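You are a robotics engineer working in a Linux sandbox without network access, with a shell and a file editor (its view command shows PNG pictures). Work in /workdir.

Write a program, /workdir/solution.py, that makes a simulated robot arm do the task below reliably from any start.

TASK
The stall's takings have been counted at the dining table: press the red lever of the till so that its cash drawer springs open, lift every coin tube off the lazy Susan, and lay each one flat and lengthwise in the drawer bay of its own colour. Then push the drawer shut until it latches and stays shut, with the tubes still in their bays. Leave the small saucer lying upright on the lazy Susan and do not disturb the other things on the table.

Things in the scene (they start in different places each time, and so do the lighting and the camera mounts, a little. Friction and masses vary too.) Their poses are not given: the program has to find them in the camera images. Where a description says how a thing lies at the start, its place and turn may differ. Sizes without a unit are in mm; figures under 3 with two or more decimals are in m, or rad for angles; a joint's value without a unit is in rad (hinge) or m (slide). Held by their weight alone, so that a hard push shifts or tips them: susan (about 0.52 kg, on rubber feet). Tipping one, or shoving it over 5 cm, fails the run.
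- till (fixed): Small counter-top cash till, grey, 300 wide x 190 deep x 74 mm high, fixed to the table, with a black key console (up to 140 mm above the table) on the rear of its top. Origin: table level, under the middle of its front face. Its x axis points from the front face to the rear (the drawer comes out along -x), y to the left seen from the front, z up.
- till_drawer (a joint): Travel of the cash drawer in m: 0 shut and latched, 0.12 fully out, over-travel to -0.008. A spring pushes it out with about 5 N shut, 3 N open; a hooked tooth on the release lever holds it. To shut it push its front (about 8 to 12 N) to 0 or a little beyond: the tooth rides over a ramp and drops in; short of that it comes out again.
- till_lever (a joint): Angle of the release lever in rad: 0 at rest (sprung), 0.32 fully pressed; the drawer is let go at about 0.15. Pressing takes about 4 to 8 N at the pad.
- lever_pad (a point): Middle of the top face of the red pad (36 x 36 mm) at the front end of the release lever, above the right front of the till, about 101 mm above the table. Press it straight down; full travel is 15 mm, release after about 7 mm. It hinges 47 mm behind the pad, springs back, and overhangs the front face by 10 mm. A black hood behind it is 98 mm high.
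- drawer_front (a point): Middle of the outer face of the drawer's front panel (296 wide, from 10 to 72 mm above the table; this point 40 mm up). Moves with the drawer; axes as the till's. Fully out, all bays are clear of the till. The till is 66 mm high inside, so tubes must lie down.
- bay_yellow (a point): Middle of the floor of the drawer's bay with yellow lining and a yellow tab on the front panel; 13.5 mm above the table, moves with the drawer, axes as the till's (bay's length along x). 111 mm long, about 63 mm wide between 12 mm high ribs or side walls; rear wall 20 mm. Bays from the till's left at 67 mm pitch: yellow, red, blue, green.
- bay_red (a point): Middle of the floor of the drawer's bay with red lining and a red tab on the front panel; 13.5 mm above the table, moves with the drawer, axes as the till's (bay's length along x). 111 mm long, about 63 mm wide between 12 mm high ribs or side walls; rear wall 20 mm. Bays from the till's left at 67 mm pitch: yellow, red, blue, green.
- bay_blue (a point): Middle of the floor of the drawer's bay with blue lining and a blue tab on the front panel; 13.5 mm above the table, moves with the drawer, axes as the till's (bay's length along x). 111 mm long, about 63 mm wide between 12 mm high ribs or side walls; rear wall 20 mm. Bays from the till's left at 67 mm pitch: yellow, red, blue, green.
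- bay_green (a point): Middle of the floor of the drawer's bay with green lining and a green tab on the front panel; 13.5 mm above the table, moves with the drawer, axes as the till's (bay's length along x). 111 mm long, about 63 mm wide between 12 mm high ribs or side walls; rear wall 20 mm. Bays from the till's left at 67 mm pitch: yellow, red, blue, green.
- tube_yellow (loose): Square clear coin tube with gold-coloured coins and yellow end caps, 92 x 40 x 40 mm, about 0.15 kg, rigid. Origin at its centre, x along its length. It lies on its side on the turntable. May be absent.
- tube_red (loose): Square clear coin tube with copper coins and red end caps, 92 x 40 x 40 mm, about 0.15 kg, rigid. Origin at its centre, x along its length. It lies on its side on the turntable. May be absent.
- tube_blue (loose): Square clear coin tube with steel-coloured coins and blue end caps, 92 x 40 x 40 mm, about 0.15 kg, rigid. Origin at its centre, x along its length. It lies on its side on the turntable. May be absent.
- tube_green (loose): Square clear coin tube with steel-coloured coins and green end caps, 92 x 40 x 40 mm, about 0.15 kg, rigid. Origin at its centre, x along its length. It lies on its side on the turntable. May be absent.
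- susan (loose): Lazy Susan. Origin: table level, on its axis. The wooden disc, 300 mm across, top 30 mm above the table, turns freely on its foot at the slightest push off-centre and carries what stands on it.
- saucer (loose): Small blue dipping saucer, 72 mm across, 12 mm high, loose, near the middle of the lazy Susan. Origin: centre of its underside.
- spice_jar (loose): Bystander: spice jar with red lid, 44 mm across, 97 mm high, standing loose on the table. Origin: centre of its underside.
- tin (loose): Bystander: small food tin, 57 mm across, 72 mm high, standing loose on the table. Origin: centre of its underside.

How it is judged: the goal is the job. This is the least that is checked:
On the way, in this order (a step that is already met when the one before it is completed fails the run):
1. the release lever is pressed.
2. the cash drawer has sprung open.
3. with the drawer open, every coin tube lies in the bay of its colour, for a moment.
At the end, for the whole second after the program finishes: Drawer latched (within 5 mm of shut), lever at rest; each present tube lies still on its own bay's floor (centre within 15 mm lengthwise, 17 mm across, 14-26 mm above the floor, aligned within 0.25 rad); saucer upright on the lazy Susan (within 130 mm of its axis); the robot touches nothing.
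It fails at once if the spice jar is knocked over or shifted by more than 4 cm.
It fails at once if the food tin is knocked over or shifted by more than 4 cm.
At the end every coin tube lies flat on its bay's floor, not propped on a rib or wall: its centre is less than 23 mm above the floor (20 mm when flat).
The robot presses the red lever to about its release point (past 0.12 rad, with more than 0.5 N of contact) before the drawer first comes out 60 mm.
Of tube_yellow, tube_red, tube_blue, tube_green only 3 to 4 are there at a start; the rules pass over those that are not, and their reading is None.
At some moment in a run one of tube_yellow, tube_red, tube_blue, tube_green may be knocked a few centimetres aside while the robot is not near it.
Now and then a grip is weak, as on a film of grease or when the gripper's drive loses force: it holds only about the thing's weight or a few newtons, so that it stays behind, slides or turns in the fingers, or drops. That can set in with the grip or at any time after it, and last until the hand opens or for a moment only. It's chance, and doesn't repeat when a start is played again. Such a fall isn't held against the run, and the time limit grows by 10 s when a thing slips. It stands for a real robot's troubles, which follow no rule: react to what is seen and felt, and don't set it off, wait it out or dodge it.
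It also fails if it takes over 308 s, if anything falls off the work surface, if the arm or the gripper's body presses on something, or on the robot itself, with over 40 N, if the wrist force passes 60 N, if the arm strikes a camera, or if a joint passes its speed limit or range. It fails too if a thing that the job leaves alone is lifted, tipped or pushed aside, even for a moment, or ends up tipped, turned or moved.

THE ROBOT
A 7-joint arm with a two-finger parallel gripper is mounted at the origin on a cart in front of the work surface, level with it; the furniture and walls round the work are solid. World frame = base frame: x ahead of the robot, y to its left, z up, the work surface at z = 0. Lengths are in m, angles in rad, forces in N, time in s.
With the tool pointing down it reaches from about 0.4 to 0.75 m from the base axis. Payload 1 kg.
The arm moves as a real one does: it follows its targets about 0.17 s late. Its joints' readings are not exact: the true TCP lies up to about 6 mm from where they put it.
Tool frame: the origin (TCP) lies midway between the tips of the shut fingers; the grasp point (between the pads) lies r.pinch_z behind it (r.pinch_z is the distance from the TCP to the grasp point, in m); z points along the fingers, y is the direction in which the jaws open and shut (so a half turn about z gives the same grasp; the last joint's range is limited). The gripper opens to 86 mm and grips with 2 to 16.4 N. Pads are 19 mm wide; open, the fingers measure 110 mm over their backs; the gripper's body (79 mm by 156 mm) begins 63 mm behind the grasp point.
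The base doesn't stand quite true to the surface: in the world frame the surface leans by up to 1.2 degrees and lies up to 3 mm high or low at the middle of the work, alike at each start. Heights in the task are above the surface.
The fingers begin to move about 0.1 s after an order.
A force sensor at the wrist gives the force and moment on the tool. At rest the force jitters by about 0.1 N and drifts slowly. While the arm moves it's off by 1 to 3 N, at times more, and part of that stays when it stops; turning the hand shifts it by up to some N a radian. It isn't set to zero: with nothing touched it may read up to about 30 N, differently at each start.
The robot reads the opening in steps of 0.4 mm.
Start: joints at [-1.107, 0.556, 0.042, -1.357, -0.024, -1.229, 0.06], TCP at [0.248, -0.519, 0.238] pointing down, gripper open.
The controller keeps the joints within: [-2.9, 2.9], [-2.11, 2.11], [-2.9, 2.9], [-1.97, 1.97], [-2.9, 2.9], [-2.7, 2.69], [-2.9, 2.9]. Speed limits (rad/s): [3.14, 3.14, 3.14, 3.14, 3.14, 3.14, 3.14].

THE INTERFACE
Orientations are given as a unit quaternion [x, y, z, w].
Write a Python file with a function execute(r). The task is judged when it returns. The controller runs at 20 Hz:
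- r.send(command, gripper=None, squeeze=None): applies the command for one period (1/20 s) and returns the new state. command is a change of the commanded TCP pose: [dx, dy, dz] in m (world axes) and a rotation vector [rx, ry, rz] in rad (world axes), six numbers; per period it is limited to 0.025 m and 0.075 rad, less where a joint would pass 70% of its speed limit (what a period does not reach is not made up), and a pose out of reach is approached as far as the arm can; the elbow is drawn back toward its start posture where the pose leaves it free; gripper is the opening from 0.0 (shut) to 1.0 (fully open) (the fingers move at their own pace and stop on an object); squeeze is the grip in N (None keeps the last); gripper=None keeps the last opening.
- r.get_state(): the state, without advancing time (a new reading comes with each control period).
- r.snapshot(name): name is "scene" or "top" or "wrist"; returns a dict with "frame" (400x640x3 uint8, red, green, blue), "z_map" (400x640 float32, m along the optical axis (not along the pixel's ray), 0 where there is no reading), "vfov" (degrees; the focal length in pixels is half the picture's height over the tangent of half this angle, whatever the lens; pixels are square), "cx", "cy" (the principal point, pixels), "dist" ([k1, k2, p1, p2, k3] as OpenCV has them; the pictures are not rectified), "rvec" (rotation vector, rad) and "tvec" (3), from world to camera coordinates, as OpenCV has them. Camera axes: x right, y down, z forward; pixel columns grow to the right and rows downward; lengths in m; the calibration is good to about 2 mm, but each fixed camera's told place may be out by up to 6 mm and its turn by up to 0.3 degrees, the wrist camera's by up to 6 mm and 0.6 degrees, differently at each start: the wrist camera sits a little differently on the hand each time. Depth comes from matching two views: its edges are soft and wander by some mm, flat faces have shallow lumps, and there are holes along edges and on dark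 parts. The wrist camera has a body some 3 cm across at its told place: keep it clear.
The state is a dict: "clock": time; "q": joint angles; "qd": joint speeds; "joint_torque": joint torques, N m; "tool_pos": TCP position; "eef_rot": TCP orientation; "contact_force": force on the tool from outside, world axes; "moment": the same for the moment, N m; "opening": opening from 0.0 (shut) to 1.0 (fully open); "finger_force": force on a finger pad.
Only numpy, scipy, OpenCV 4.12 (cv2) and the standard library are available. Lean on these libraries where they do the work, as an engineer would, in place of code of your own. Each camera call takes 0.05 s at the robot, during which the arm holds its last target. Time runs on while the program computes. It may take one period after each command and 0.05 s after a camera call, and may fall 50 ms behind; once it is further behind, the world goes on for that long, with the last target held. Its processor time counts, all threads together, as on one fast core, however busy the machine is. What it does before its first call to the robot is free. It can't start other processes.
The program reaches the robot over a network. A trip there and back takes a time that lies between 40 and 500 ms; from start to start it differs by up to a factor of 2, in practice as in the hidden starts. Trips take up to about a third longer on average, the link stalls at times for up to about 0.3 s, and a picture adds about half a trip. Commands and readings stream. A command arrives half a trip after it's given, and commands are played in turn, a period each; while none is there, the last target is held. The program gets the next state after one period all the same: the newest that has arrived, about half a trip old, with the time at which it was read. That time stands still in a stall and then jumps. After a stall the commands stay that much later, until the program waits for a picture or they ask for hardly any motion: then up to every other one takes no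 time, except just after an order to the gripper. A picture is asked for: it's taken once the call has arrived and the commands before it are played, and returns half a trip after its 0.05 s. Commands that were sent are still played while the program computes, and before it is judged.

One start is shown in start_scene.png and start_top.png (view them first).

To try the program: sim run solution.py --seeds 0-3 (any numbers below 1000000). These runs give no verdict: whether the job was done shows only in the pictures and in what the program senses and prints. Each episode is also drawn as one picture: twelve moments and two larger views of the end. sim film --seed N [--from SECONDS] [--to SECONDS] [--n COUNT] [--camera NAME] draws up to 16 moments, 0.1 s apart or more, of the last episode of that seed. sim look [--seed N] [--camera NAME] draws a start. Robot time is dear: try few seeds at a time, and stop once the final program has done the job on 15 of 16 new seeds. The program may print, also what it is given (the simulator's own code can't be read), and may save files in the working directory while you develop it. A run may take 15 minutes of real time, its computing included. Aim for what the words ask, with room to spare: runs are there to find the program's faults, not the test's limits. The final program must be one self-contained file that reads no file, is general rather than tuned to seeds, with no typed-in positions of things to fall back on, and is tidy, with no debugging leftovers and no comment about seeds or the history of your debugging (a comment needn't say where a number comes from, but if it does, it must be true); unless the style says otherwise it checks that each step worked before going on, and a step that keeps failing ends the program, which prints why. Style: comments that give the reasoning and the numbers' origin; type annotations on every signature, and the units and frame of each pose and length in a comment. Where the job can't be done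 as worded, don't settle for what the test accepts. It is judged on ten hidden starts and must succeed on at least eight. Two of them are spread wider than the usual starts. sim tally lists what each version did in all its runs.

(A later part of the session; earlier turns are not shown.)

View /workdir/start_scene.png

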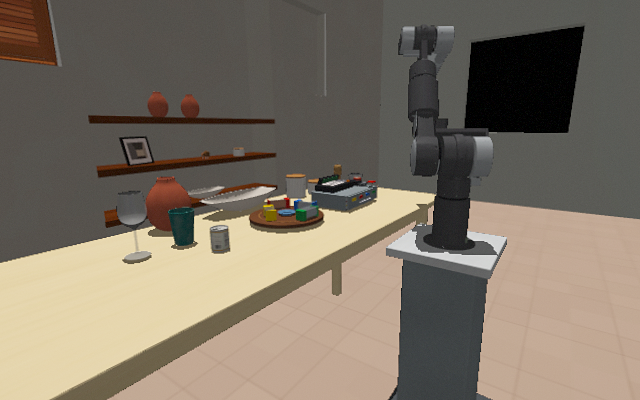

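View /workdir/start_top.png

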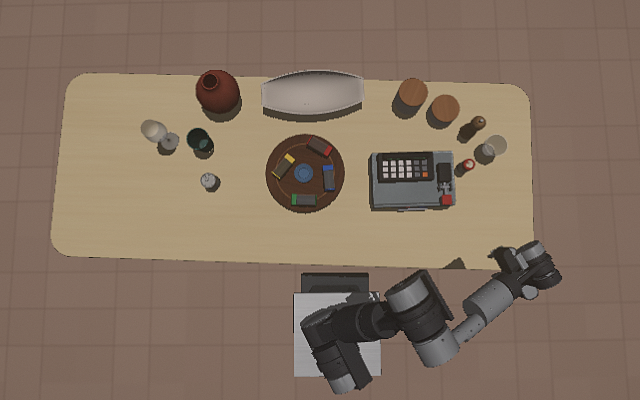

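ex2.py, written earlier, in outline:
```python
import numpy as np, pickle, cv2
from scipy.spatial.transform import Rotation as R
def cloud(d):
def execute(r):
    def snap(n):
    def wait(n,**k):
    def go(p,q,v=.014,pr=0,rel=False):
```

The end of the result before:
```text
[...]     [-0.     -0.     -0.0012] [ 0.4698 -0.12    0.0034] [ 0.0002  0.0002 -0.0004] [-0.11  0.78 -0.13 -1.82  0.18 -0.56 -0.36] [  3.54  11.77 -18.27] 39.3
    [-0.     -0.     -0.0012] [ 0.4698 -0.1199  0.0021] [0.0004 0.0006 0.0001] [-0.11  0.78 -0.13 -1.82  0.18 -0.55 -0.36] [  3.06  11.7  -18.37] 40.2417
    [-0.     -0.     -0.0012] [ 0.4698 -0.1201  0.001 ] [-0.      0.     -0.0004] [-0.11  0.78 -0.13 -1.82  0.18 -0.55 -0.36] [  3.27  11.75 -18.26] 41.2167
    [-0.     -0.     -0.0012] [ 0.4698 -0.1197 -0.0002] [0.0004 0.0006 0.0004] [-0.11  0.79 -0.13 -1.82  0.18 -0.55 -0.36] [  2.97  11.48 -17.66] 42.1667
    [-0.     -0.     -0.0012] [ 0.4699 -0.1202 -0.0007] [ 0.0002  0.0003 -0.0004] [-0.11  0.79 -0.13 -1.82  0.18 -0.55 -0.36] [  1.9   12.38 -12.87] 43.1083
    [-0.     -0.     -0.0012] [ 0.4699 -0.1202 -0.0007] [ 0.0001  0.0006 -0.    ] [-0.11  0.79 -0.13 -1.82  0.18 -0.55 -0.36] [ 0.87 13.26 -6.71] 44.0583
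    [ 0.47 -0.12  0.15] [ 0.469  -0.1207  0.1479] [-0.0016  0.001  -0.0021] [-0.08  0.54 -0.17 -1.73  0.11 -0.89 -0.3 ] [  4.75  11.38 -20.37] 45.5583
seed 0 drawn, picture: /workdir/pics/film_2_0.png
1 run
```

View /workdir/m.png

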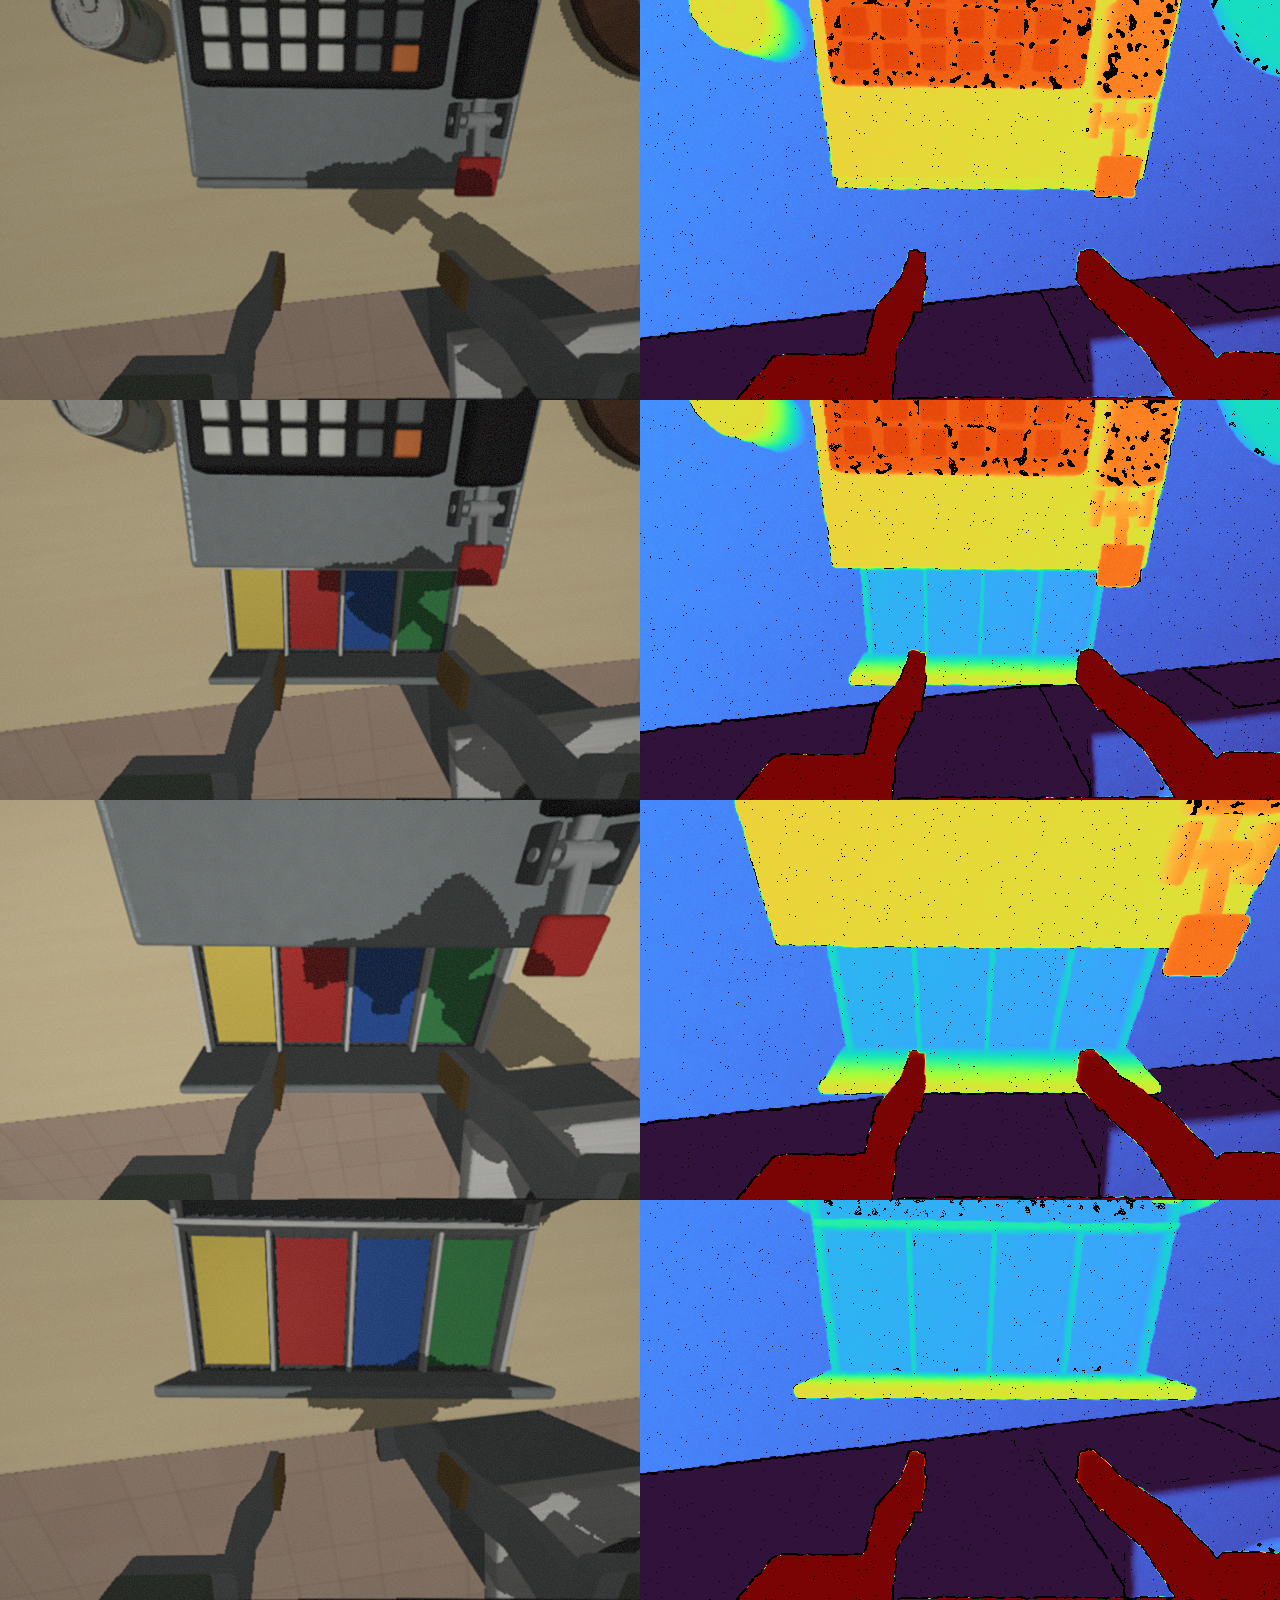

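```bash
cd /workdir; cat > v4.py <<'E'
import pickle,cv2,numpy as np
from ex2 import cloud
np.set_printoptions(precision=1,suppress=True,linewidth=170)
log,sn=pickle.load(open('d/ex2.pkl','rb'))
def flat(d):
    P=cloud(d);m=(abs(P[...,2])<.01)&(d['z_map']>0);X=P[m]
    for k in range(5):
        A=np.c_[X[:,:2],np.ones(len(X))];c=np.linalg.lstsq(A,X[:,2],rcond=None)[0];e=X[:,2]-A@c;X=X[abs(e)<2.5*e.std()]
    P[...,2]-=P[...,0]*c[0]+P[...,1]*c[1]+c[2];P[...,0]+=P[...,2]*c[0];P[...,1]+=P[...,2]*c[1];return P,c
for i in (8,9):
    P,c=flat(sn[i]);print('table z at touch',1000*(c@[.47,-.12,1]),c*1000)
P,c=flat(sn[4]);m=(abs(P[...,2]-.074)<.003)&(sn[4]['z_map']>0)
n,l,st,_=cv2.connectedComponentsWithStats(m.astype('u1'));m=l==1+np.argmax(st[1:,4])
rect=cv2.minAreaRect((P[m][:,:2]*1000).astype('f4'));print(rect)
yaw=np.radians((rect[2]+45)%90-45);Rz=np.array([[np.cos(yaw),-np.sin(yaw),0],[np.sin(yaw),np.cos(yaw),0],[0,0,1]])
T=P[m]@Rz;o=np.array([np.percentile(T[:,0],.2),np.percentile(T[:,1],[.1,99.9]).mean(),0]);print(o@Rz.T,yaw)
ims=[]
for i in (2,4,7):
    P,c=flat(sn[i]);T=(P@Rz-o)*1000;m=(sn[i]['z_map']>0)&(T[...,2]>-5)&(T[...,2]<145)&(abs(T[...,1])<160)
    X=T[m];C=sn[i]['frame'][m][:,::-1];k=np.argsort(X[:,2])
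    im=np.full((700,1800,3),255,'u1')
    for x,c in zip(X[k],C[k]):
        cv2.circle(im,(int(400-x[1]*2.5),int(300-x[0]*2.5)),2,c.tolist(),-1)
        if x[2]>2:cv2.circle(im,(int(1400+x[0]*4),int(600-x[2]*4)),0,c.tolist(),-1)
    for k in range(0,800,25): im[::4,k]=(0,0,255)
    for k in range(0,700,25): im[k,:800:4]=(0,0,255)
    for k in range(800,1800,40): im[::4,k]=(0,0,255)
    for k in range(0,700,40): im[k,800::4]=(0,0,255)
    ims.append(im)
    hsv=cv2.cvtColor(sn[i]['frame'],cv2.COLOR_RGB2HSV)
    for nm,h in dict(y=24,r=0,b=110,g=66).items():
        mm=m&(abs((hsv[...,0].astype(int)-h+90)%180-90)<10)&(hsv[...,1]>130)
        for z in (13.5,101):
            Y=T[mm&(abs(T[...,2]-z)<3)]
            if len(Y)>100:print(i,nm,np.percentile(Y,[1,50,99],axis=0).T.ravel(),np.median(hsv[mm&(abs(T[...,2]-z)<3)],0))
cv2.imwrite('m.png',np.vstack(ims))
cv2.imwrite('m2.png',cv2.resize(sn[5]['frame'][170:290,180:380,::-1],None,fx=5,fy=5))
E
python3 v4.py
```

View /workdir/m.png

View /workdir/m2.png

```text
table z at touch 2.208568787851306 [11.3  7.2 -2.2]
table z at touch 2.0761515304840907 [11.3  6.8 -2.4]
((519.8304443359375, 293.47381591796875), (262.4331970214844, 137.94139099121094), 80.48535919189453)
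[0.5 0.3 0. ] -0.1660618092460544
2 r [ -10.1    7.7  104.7 -143.2 -125.4  -44.3   98.5  101.3  103.2] [  2. 187.  63.]
4 y [-112.4  -60.2  -14.4   55.3   83.7  112.1   12.6   14.2   15.9] [ 24. 152. 168.]
4 r [-113.8  -61.5  -14.9  -11.6   17.1   45.8   12.6   14.2   15.8] [  1. 182. 138.]
4 r [ -10.3    7.3   91.9 -143.6 -125.5  -47.8   98.7  101.3  103. ] [  1. 187. 129.]
4 b [-114.6  -63.3  -16.4  -78.3  -49.8  -21.9   12.6   14.2   15.9] [110. 176.  61.]
4 g [-114.3  -66.8  -17.2 -144.7 -119.1  -90.8   12.5   14.2   15.9] [ 66. 141.  85.]
7 y [-112.6  -58.1  -13.    54.8   83.4  111.5   12.4   14.1   15.7] [ 25. 149. 171.]
7 r [-114.   -59.1  -13.9  -12.2   16.5   45.1   12.3   14.1   15.7] [  1. 177. 142.]
7 b [-114.5  -60.1  -14.8  -79.   -50.4  -22.1   12.4   14.1   15.7] [110. 176. 120.]
7 g [-115.1  -60.7  -16.3 -145.5 -118.9  -91.7   12.4   14.    15.8] [ 66. 139.  99.]
```

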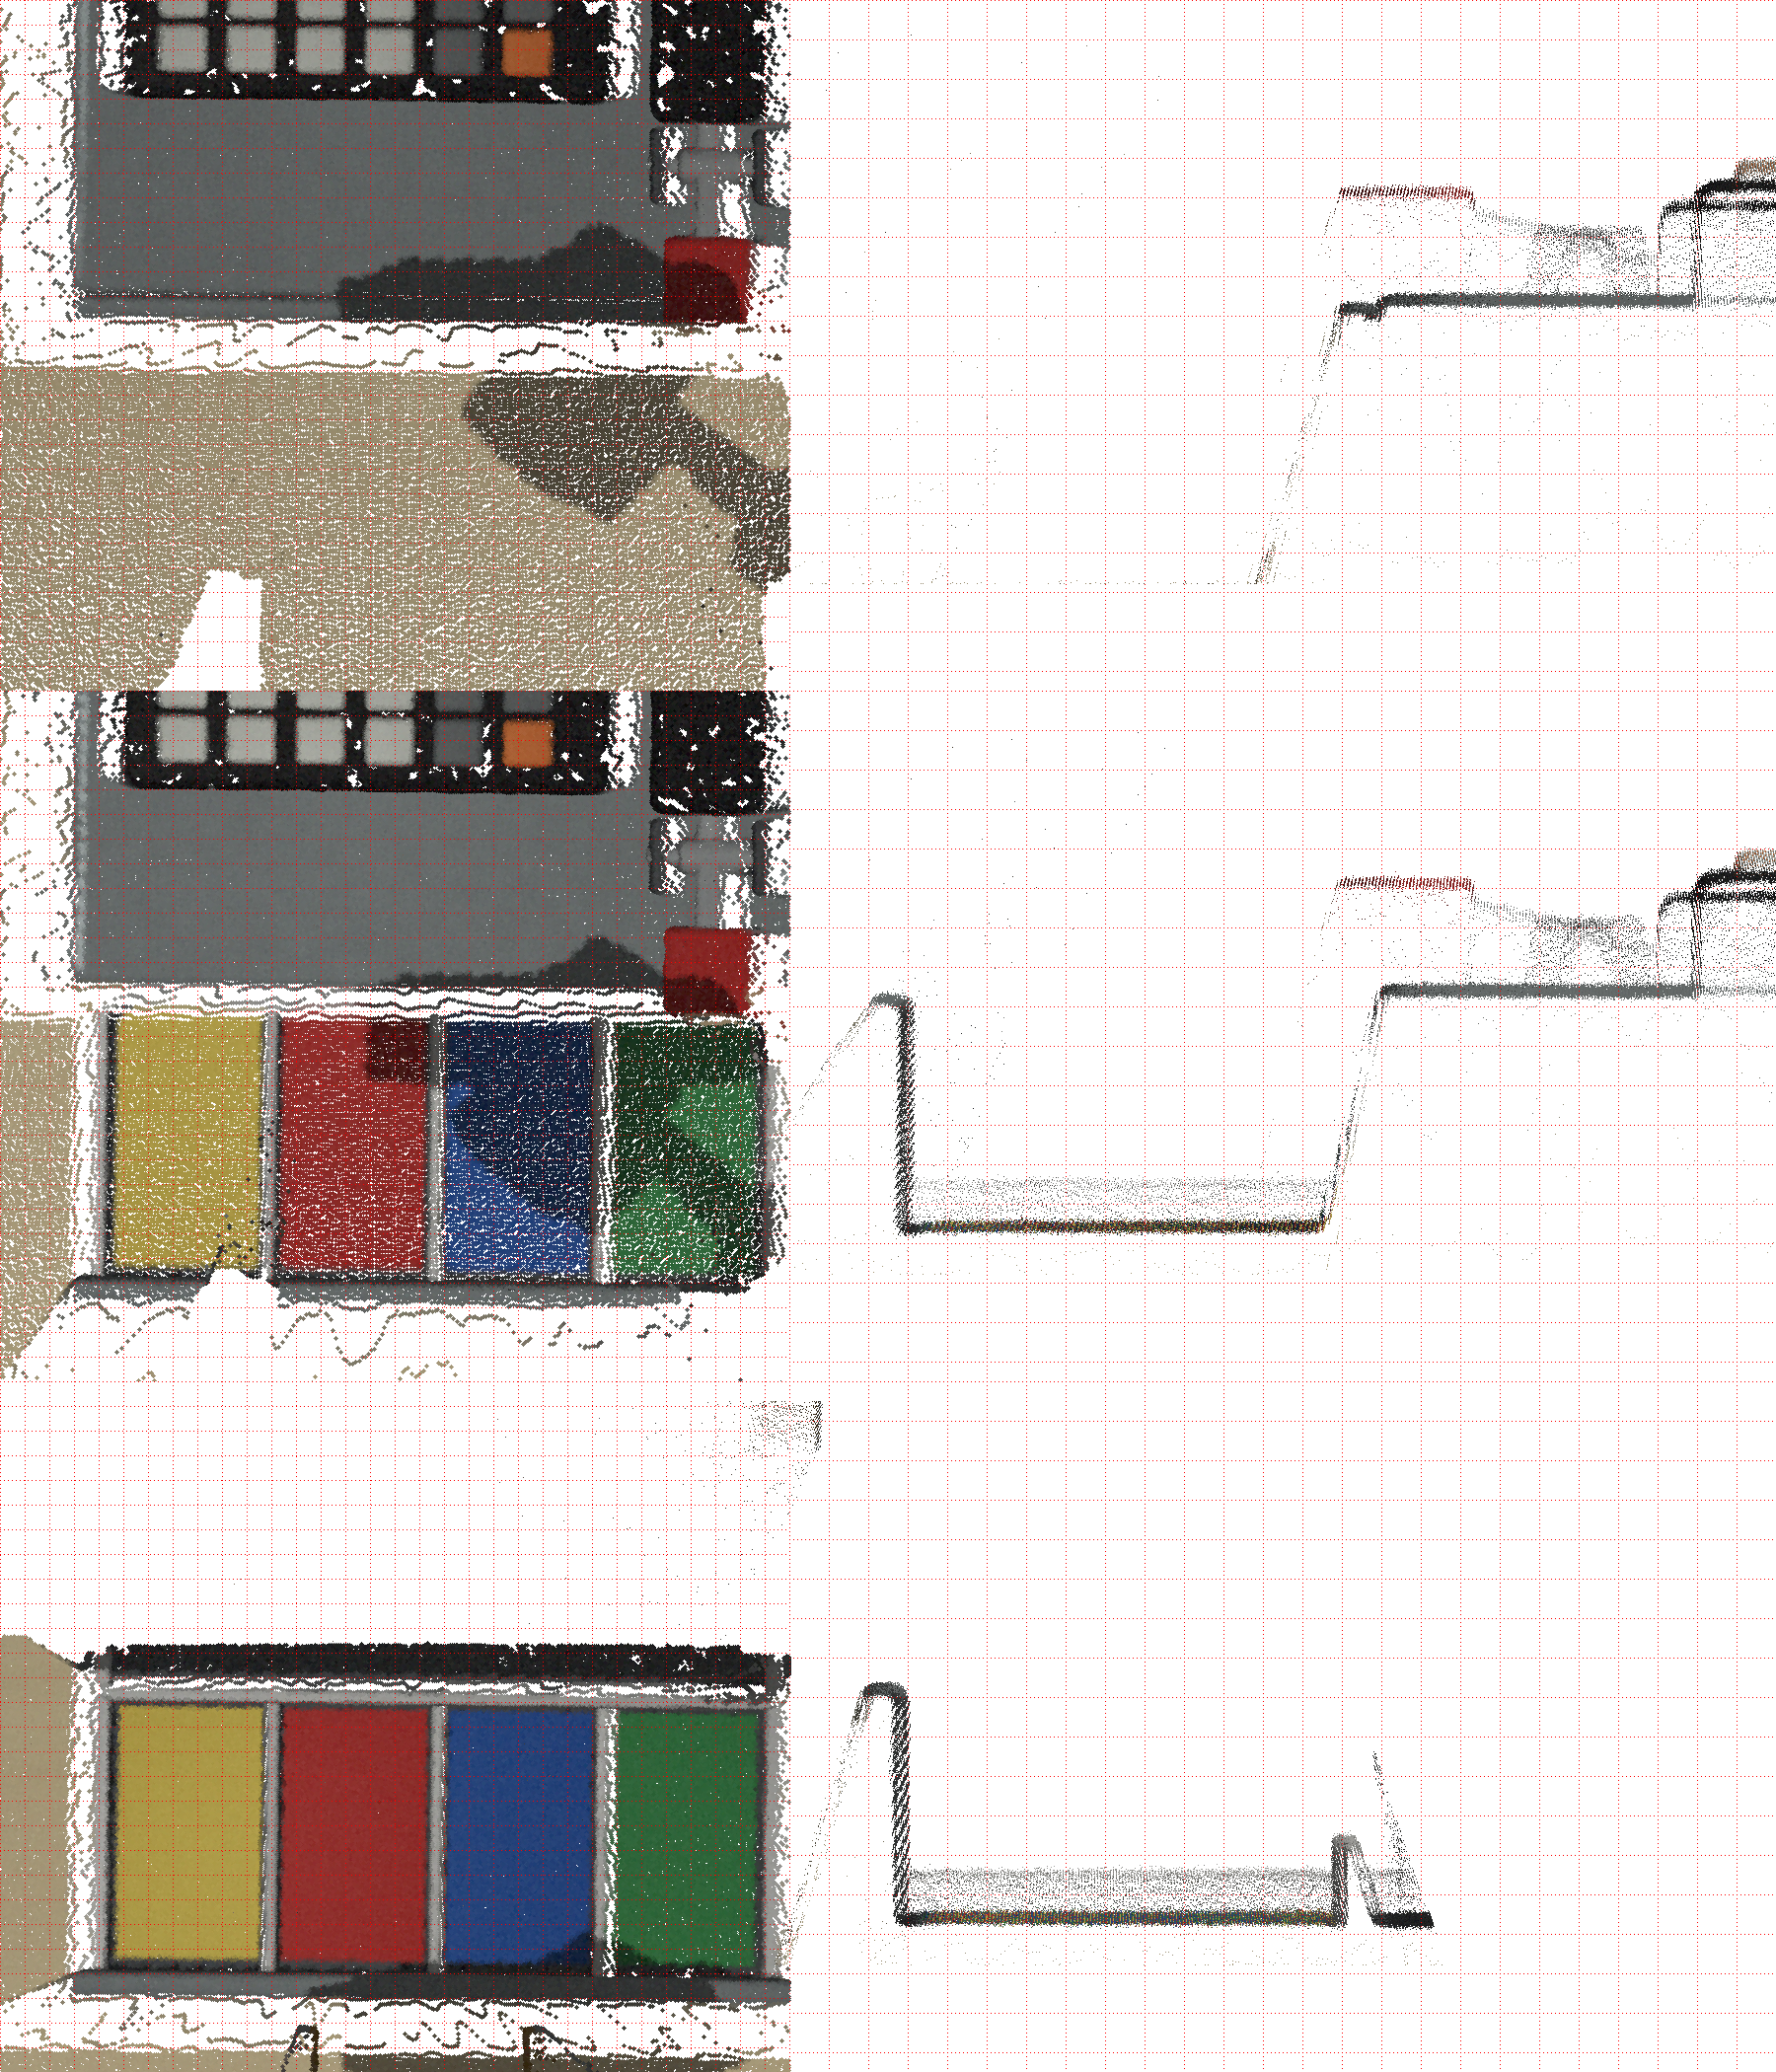

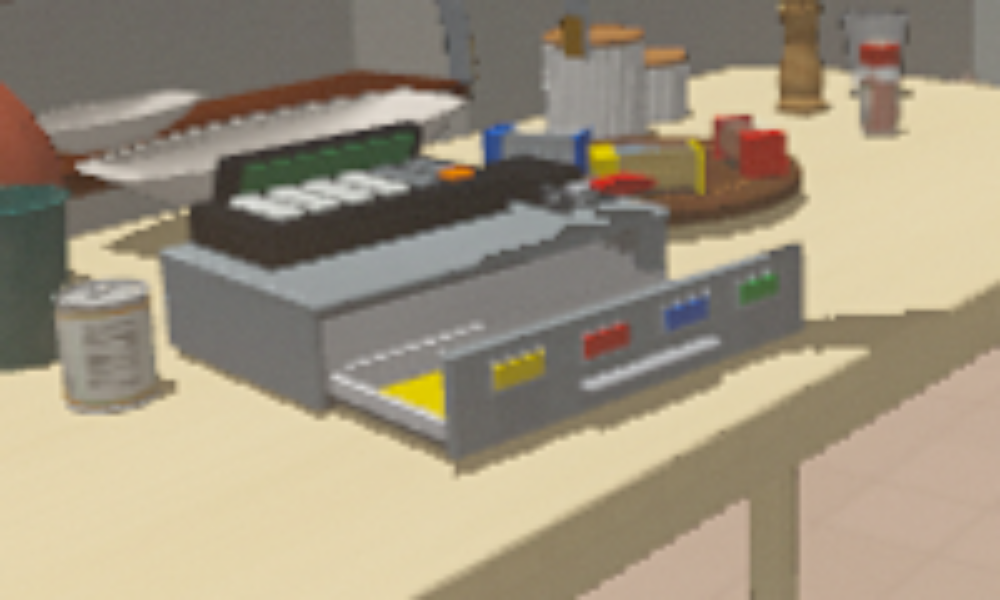

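```bash
cd /workdir; cat > ex3.py <<'E'
import numpy as np, pickle, cv2
from scipy.spatial.transform import Rotation as R
def execute(r):
    np.set_printoptions(precision=4,suppress=True,linewidth=160)
    log=[]
    def wait(n,**k):
        for _ in range(n): st=r.send([0]*6,**k); log.append(st)
        return st
    s=wait(10)
    def go(p,q,v=.014,pr=0):
        s=r.get_state(); P=s['tool_pos'];Q=R.from_quat(s['eef_rot'])
        d=np.array(p)-P; w=(q*Q.inv()).as_rotvec()
        n=int(max(np.linalg.norm(d)/v,np.linalg.norm(w)/.05,2)*1.5)
        t=np.linspace(0,1,n+1); u=3*t*t-2*t**3
        for i,k in enumerate(np.diff(u)):
            st=r.send(list(d*k)+list(w*k)); log.append(st)
            if pr and i%pr==0: print('    ',st['tool_pos'],(R.from_quat(st['eef_rot'])*q.inv()).as_rotvec(),np.round(st['q'],2))
        st=wait(14)
        print(np.array(p),st['tool_pos'],(R.from_quat(st['eef_rot'])*q.inv()).as_rotvec(),np.round(st['q'],2),np.round(st['contact_force'],2),st['clock'])
        return st
    def D(y,p=0): return R.from_euler('z',y)*R.from_euler('y',p)*R.from_euler('x',np.pi)
    go([.45,-.25,.12],D(0))
    for x in (.40,.37,.34):
        go([x,-.1,.11],D(0),v=.008);go([x,-.1,.11],D(0))
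        go([x,-.1,.03],D(0),v=.004,pr=5);go([x,-.1,.03],D(0))
        go([x,-.1,.11],D(0),v=.006)
        go([.5,-.3,.2],D(0))
    print(np.round(wait(40)['q'],2))
E
sim run ex3.py --seeds 0
cat > v5.py <<'E'
import pickle,cv2,numpy as np
from ex2 import cloud
log,sn=pickle.load(open('d/ex1.pkl','rb'))
ims=[]
for i,(a,b) in ((6,(420,20)),(4,(30,30)),(4,(150,20))):
    P=cloud(sn[i]);z=cv2.applyColorMap(np.clip((P[...,2]-.062)/.02*255,0,255).astype('u1'),cv2.COLORMAP_TURBO);z[sn[i]['z_map']==0]=0
    hsv=cv2.cvtColor(cv2.blur(sn[i]['frame'],(3,3)),cv2.COLOR_RGB2HSV)
    S=cv2.applyColorMap(hsv[...,1],cv2.COLORMAP_TURBO);H=cv2.applyColorMap(((hsv[...,0].astype(int)+20)%180*3).clip(0,255).astype('u1'),cv2.COLORMAP_TURBO)
    ims.append(cv2.resize(np.hstack([x[b:b+230,a:a+200] for x in (sn[i]['frame'][...,::-1],z,S,H)]),None,fx=2,fy=2,interpolation=0))
cv2.imwrite('m.png',np.vstack(ims))
E
python3 v5.py
```

View /workdir/m.png

```text
seed 0: ran (37.71 s)
  peaks (forces smoothed over 0.04 s; joint_speed as a share of its limit): {'wrist_N': 1.55, 'joint_speed': 0.27}
  printed:
    [ 0.45 -0.25  0.12] [ 0.4497 -0.2535  0.1226] [-0.0019 -0.0071  0.0001] [-0.58  0.54  0.16 -1.75 -0.11 -0.84 -0.37] [  5.03  11.39 -20.34] 3.0
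    [ 0.4  -0.1   0.11] [ 0.4008 -0.1005  0.1105] [-0.0004 -0.002  -0.0016] [-0.02  0.5  -0.23 -1.96  0.17 -0.7  -0.34] [  4.96  11.52 -20.36] 5.2083
    [ 0.4  -0.1   0.11] [ 0.4001 -0.0998  0.1098] [-0.0002 -0.0002  0.0007] [-0.01  0.5  -0.23 -1.96  0.17 -0.7  -0.35] [  5.04  11.62 -20.27] 6.0583
         [ 0.4001 -0.0998  0.1098] [-0.0002 -0.0002  0.0008] [-0.01  0.5  -0.23 -1.96  0.17 -0.7  -0.35]
         [ 0.3998 -0.0998  0.1094] [0.0001 0.0006 0.0007] [-0.01  0.5  -0.23 -1.96  0.17 -0.7  -0.35]
         [ 0.4    -0.0996  0.1015] [0.0006 0.0007 0.001 ] [-0.    0.52 -0.25 -1.96  0.2  -0.68 -0.37]
         [ 0.3999 -0.0995  0.0858] [0.0009 0.0012 0.001 ] [ 0.02  0.56 -0.28 -1.96  0.25 -0.65 -0.42]
         [ 0.3999 -0.0995  0.066 ] [0.0009 0.0012 0.0009] [ 0.04  0.62 -0.31 -1.96  0.32 -0.61 -0.48]
         [ 0.3999 -0.0996  0.0465] [0.0008 0.0013 0.0006] [ 0.04  0.67 -0.33 -1.96  0.38 -0.57 -0.54]
    [ 0.4  -0.1   0.03] [ 0.3999 -0.0999  0.0301] [0.0003 0.0005 0.0001] [ 0.05  0.71 -0.34 -1.96  0.43 -0.54 -0.59] [  5.2   11.97 -20.06] 8.2083
    [ 0.4  -0.1   0.03] [ 0.3999 -0.0999  0.0299] [ 0.0002  0.0002 -0.    ] [ 0.05  0.71 -0.34 -1.96  0.43 -0.54 -0.59] [  5.06  11.86 -20.22] 9.0583
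    [ 0.4  -0.1   0.11] [ 0.3999 -0.1001  0.1099] [-0.0001  0.0004 -0.0002] [ 0.12  0.57 -0.44 -1.9   0.35 -0.74 -0.51] [  4.95  11.61 -20.27] 10.7583
    [ 0.5 -0.3  0.2] [ 0.5009 -0.3     0.198 ] [0.0014 0.0036 0.0012] [-0.38  0.68 -0.22 -1.31  0.15 -1.17 -0.61] [  4.92  11.76 -20.5 ] 12.7083
    [ 0.37 -0.1   0.11] [ 0.3696 -0.1001  0.1123] [-0.0015 -0.0049 -0.0008] [ 0.19  0.56 -0.53 -1.96  0.42 -0.72 -0.6 ] [  5.46  11.61 -20.38] 15.75
    [ 0.37 -0.1   0.11] [ 0.3682 -0.1     0.1096] [-0.0003  0.0027 -0.0012] [ 0.18  0.57 -0.53 -1.96  0.43 -0.72 -0.6 ] [  5.22  11.9  -20.39] 16.6083
         [ 0.3682 -0.1     0.1096] [-0.0001  0.0028 -0.0013] [ 0.18  0.57 -0.53 -1.96  0.43 -0.72 -0.6 ]
         [ 0.3693 -0.0997  0.1095] [ 0.0008  0.0013 -0.0003] [ 0.18  0.57 -0.53 -1.96  0.43 -0.72 -0.61]
         [ 0.37   -0.0992  0.1012] [0.0037 0.0018 0.0001] [ 0.18  0.6  -0.54 -1.96  0.46 -0.71 -0.64]
         [ 0.3712 -0.0997  0.0859] [ 0.0019 -0.0004  0.0006] [ 0.19  0.65 -0.57 -1.96  0.54 -0.69 -0.71]
         [ 0.3723 -0.0995  0.0667] [ 0.0019 -0.0012  0.0019] [ 0.2   0.7  -0.59 -1.96  0.63 -0.66 -0.79]
         [ 0.3733 -0.0991  0.0469] [ 0.0017 -0.002   0.004 ] [ 0.2   0.76 -0.6  -1.96  0.71 -0.64 -0.87]
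    [ 0.37 -0.1   0.03] [ 0.3716 -0.0999  0.0303] [ 0.0004 -0.0021  0.0012] [ 0.19  0.81 -0.61 -1.96  0.79 -0.62 -0.94] [  5.    11.68 -20.09] 18.7583
    [ 0.37 -0.1   0.03] [ 0.3698 -0.1003  0.0299] [-0.0003  0.0002 -0.0007] [ 0.2   0.81 -0.62 -1.96  0.8  -0.63 -0.95] [  5.23  12.04 -20.42] 19.6083
    [ 0.37 -0.1   0.11] [ 0.3699 -0.0998  0.1099] [0.0003 0.0005 0.0002] [ 0.31  0.7  -0.77 -1.9   0.67 -0.81 -0.82] [  4.78  11.82 -20.51] 21.3083
    [ 0.5 -0.3  0.2] [ 0.5013 -0.3005  0.2002] [-0.0017  0.0004  0.0017] [-0.27  0.76 -0.45 -1.25  0.32 -1.21 -0.73] [  5.17  11.97 -20.17] 23.3583
    [ 0.34 -0.1   0.11] [ 0.3396 -0.0995  0.1104] [ 0.0026 -0.003  -0.0011] [ 0.36  0.71 -0.86 -1.97  0.75 -0.82 -0.94] [  4.79  11.66 -20.26] 26.6167
    [ 0.34 -0.1   0.11] [ 0.3383 -0.0995  0.1091] [ 0.0003  0.0031 -0.0019] [ 0.36  0.72 -0.86 -1.97  0.76 -0.82 -0.93] [  5.13  11.67 -20.41] 27.4583
         [ 0.3383 -0.0995  0.1091] [ 0.0003  0.0031 -0.002 ] [ 0.36  0.72 -0.86 -1.97  0.76 -0.82 -0.93]
         [ 0.3385 -0.1003  0.109 ] [-0.0018  0.0037 -0.0014] [ 0.36  0.72 -0.87 -1.96  0.76 -0.82 -0.94]
         [ 0.3394 -0.1001  0.1013] [-0.0011  0.0024  0.0003] [ 0.36  0.76 -0.88 -1.96  0.81 -0.82 -0.99]
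         [ 0.3403 -0.1     0.0854] [-0.001   0.0022  0.0016] [ 0.36  0.83 -0.92 -1.96  0.91 -0.84 -1.08]
         [ 0.3409 -0.1     0.0729] [-0.0009  0.0019  0.0024] [ 0.37  0.89 -0.95 -1.96  1.   -0.86 -1.15]
         [ 0.3418 -0.1006  0.0527] [-0.0025  0.0016  0.004 ] [ 0.37  0.99 -1.   -1.96  1.12 -0.89 -1.26]
    [ 0.34 -0.1   0.03] [ 0.3413 -0.1005  0.0306] [-0.0012 -0.0016  0.0018] [ 0.37  1.1  -1.06 -1.97  1.26 -0.95 -1.37] [  5.09  11.93 -20.4 ] 29.6083
    [ 0.34 -0.1   0.03] [ 0.3398 -0.1     0.0298] [-0.      0.0005 -0.0003] [ 0.37  1.12 -1.08 -1.97  1.28 -0.98 -1.39] [  5.22  11.77 -20.03] 30.4583
    [ 0.34 -0.1   0.11] [ 0.3398 -0.1     0.1099] [ 0.      0.0004 -0.0003] [ 0.44  1.03 -1.23 -1.91  1.12 -1.12 -1.27] [  5.14  11.76 -20.2 ] 32.1417
    [ 0.5 -0.3  0.2] [ 0.5001 -0.3008  0.2009] [-0.0021 -0.0002 -0.0001] [-0.17  0.87 -0.73 -1.19  0.56 -1.28 -0.87] [  5.05  11.6  -20.69] 34.3167
    [-0.32  0.71 -0.34 -1.28  0.24 -1.19 -0.67]
seed 0 drawn, picture: /workdir/pics/film_3_0.png
1 run
```

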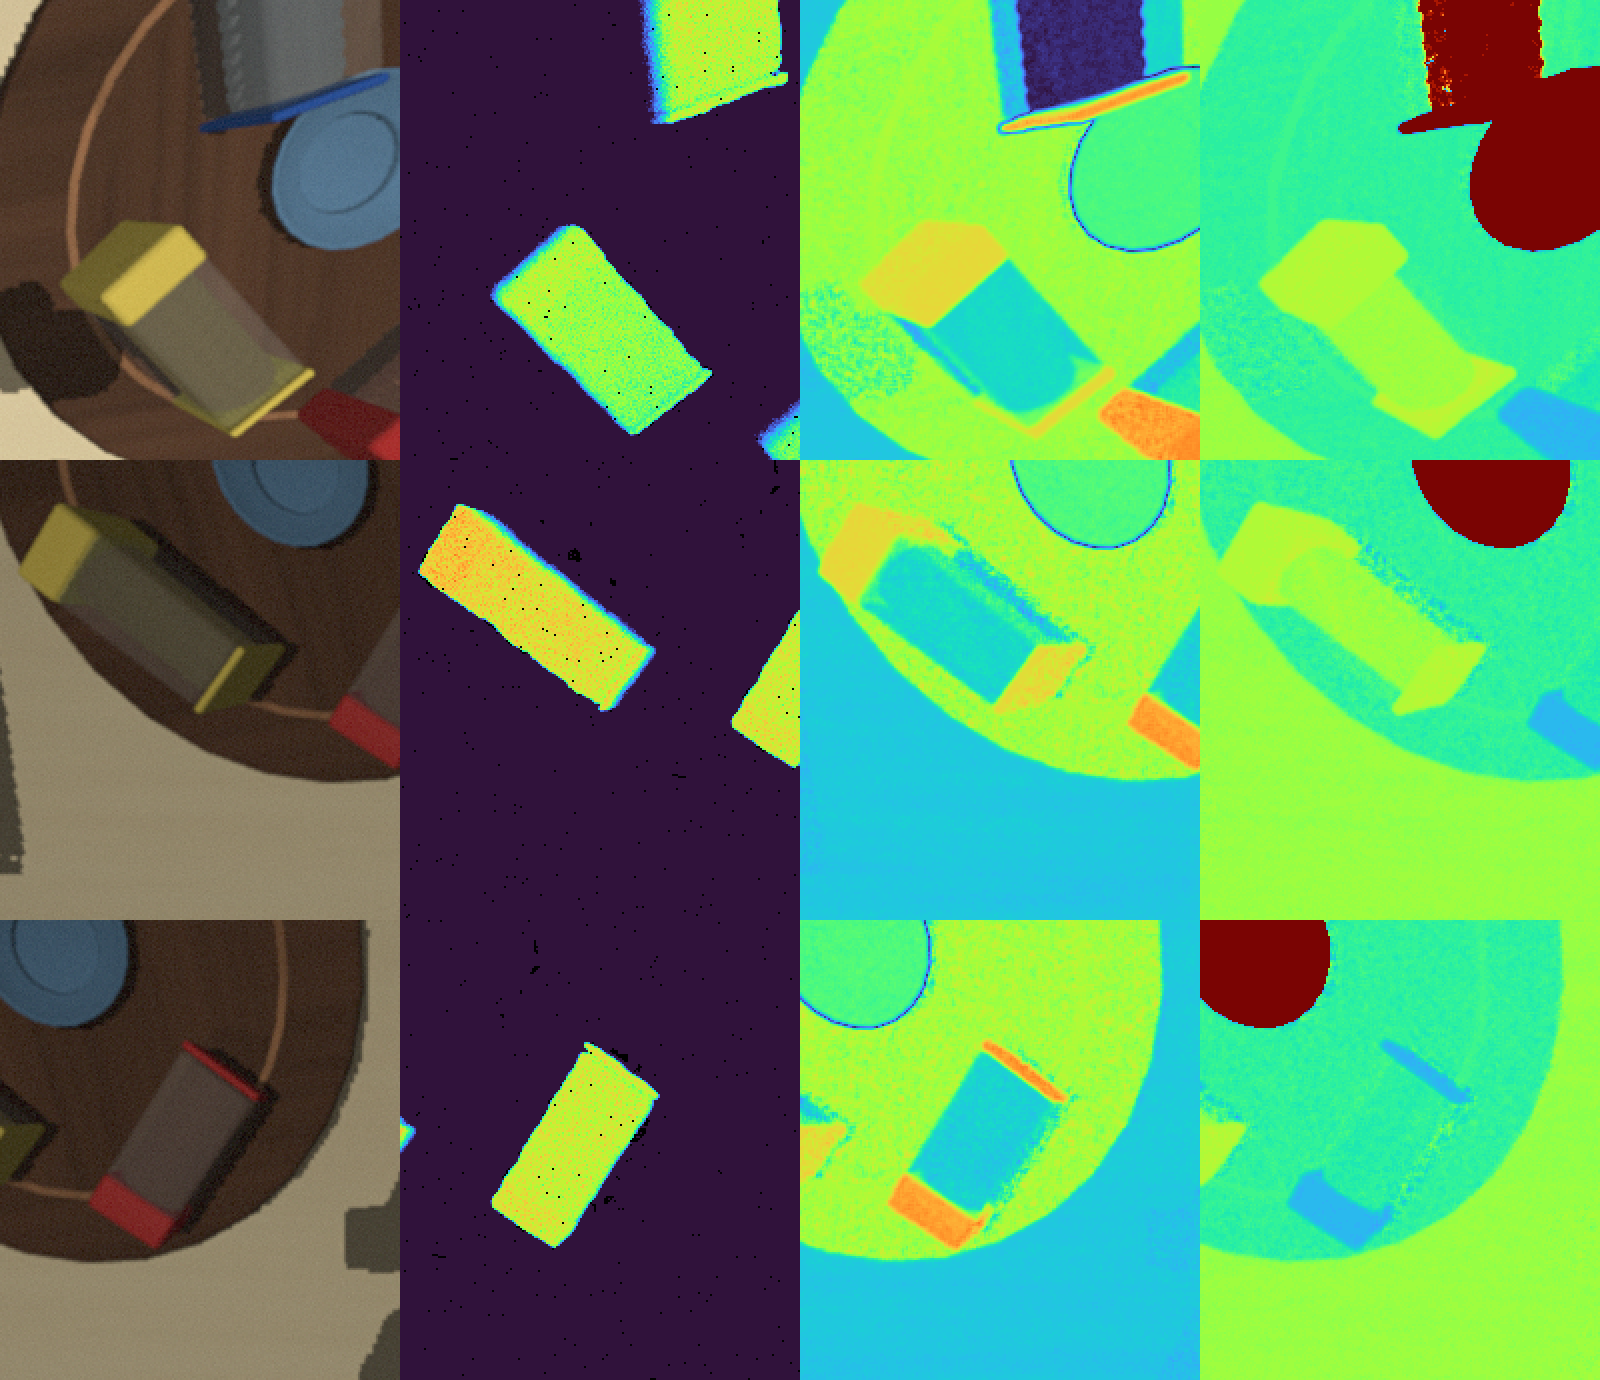

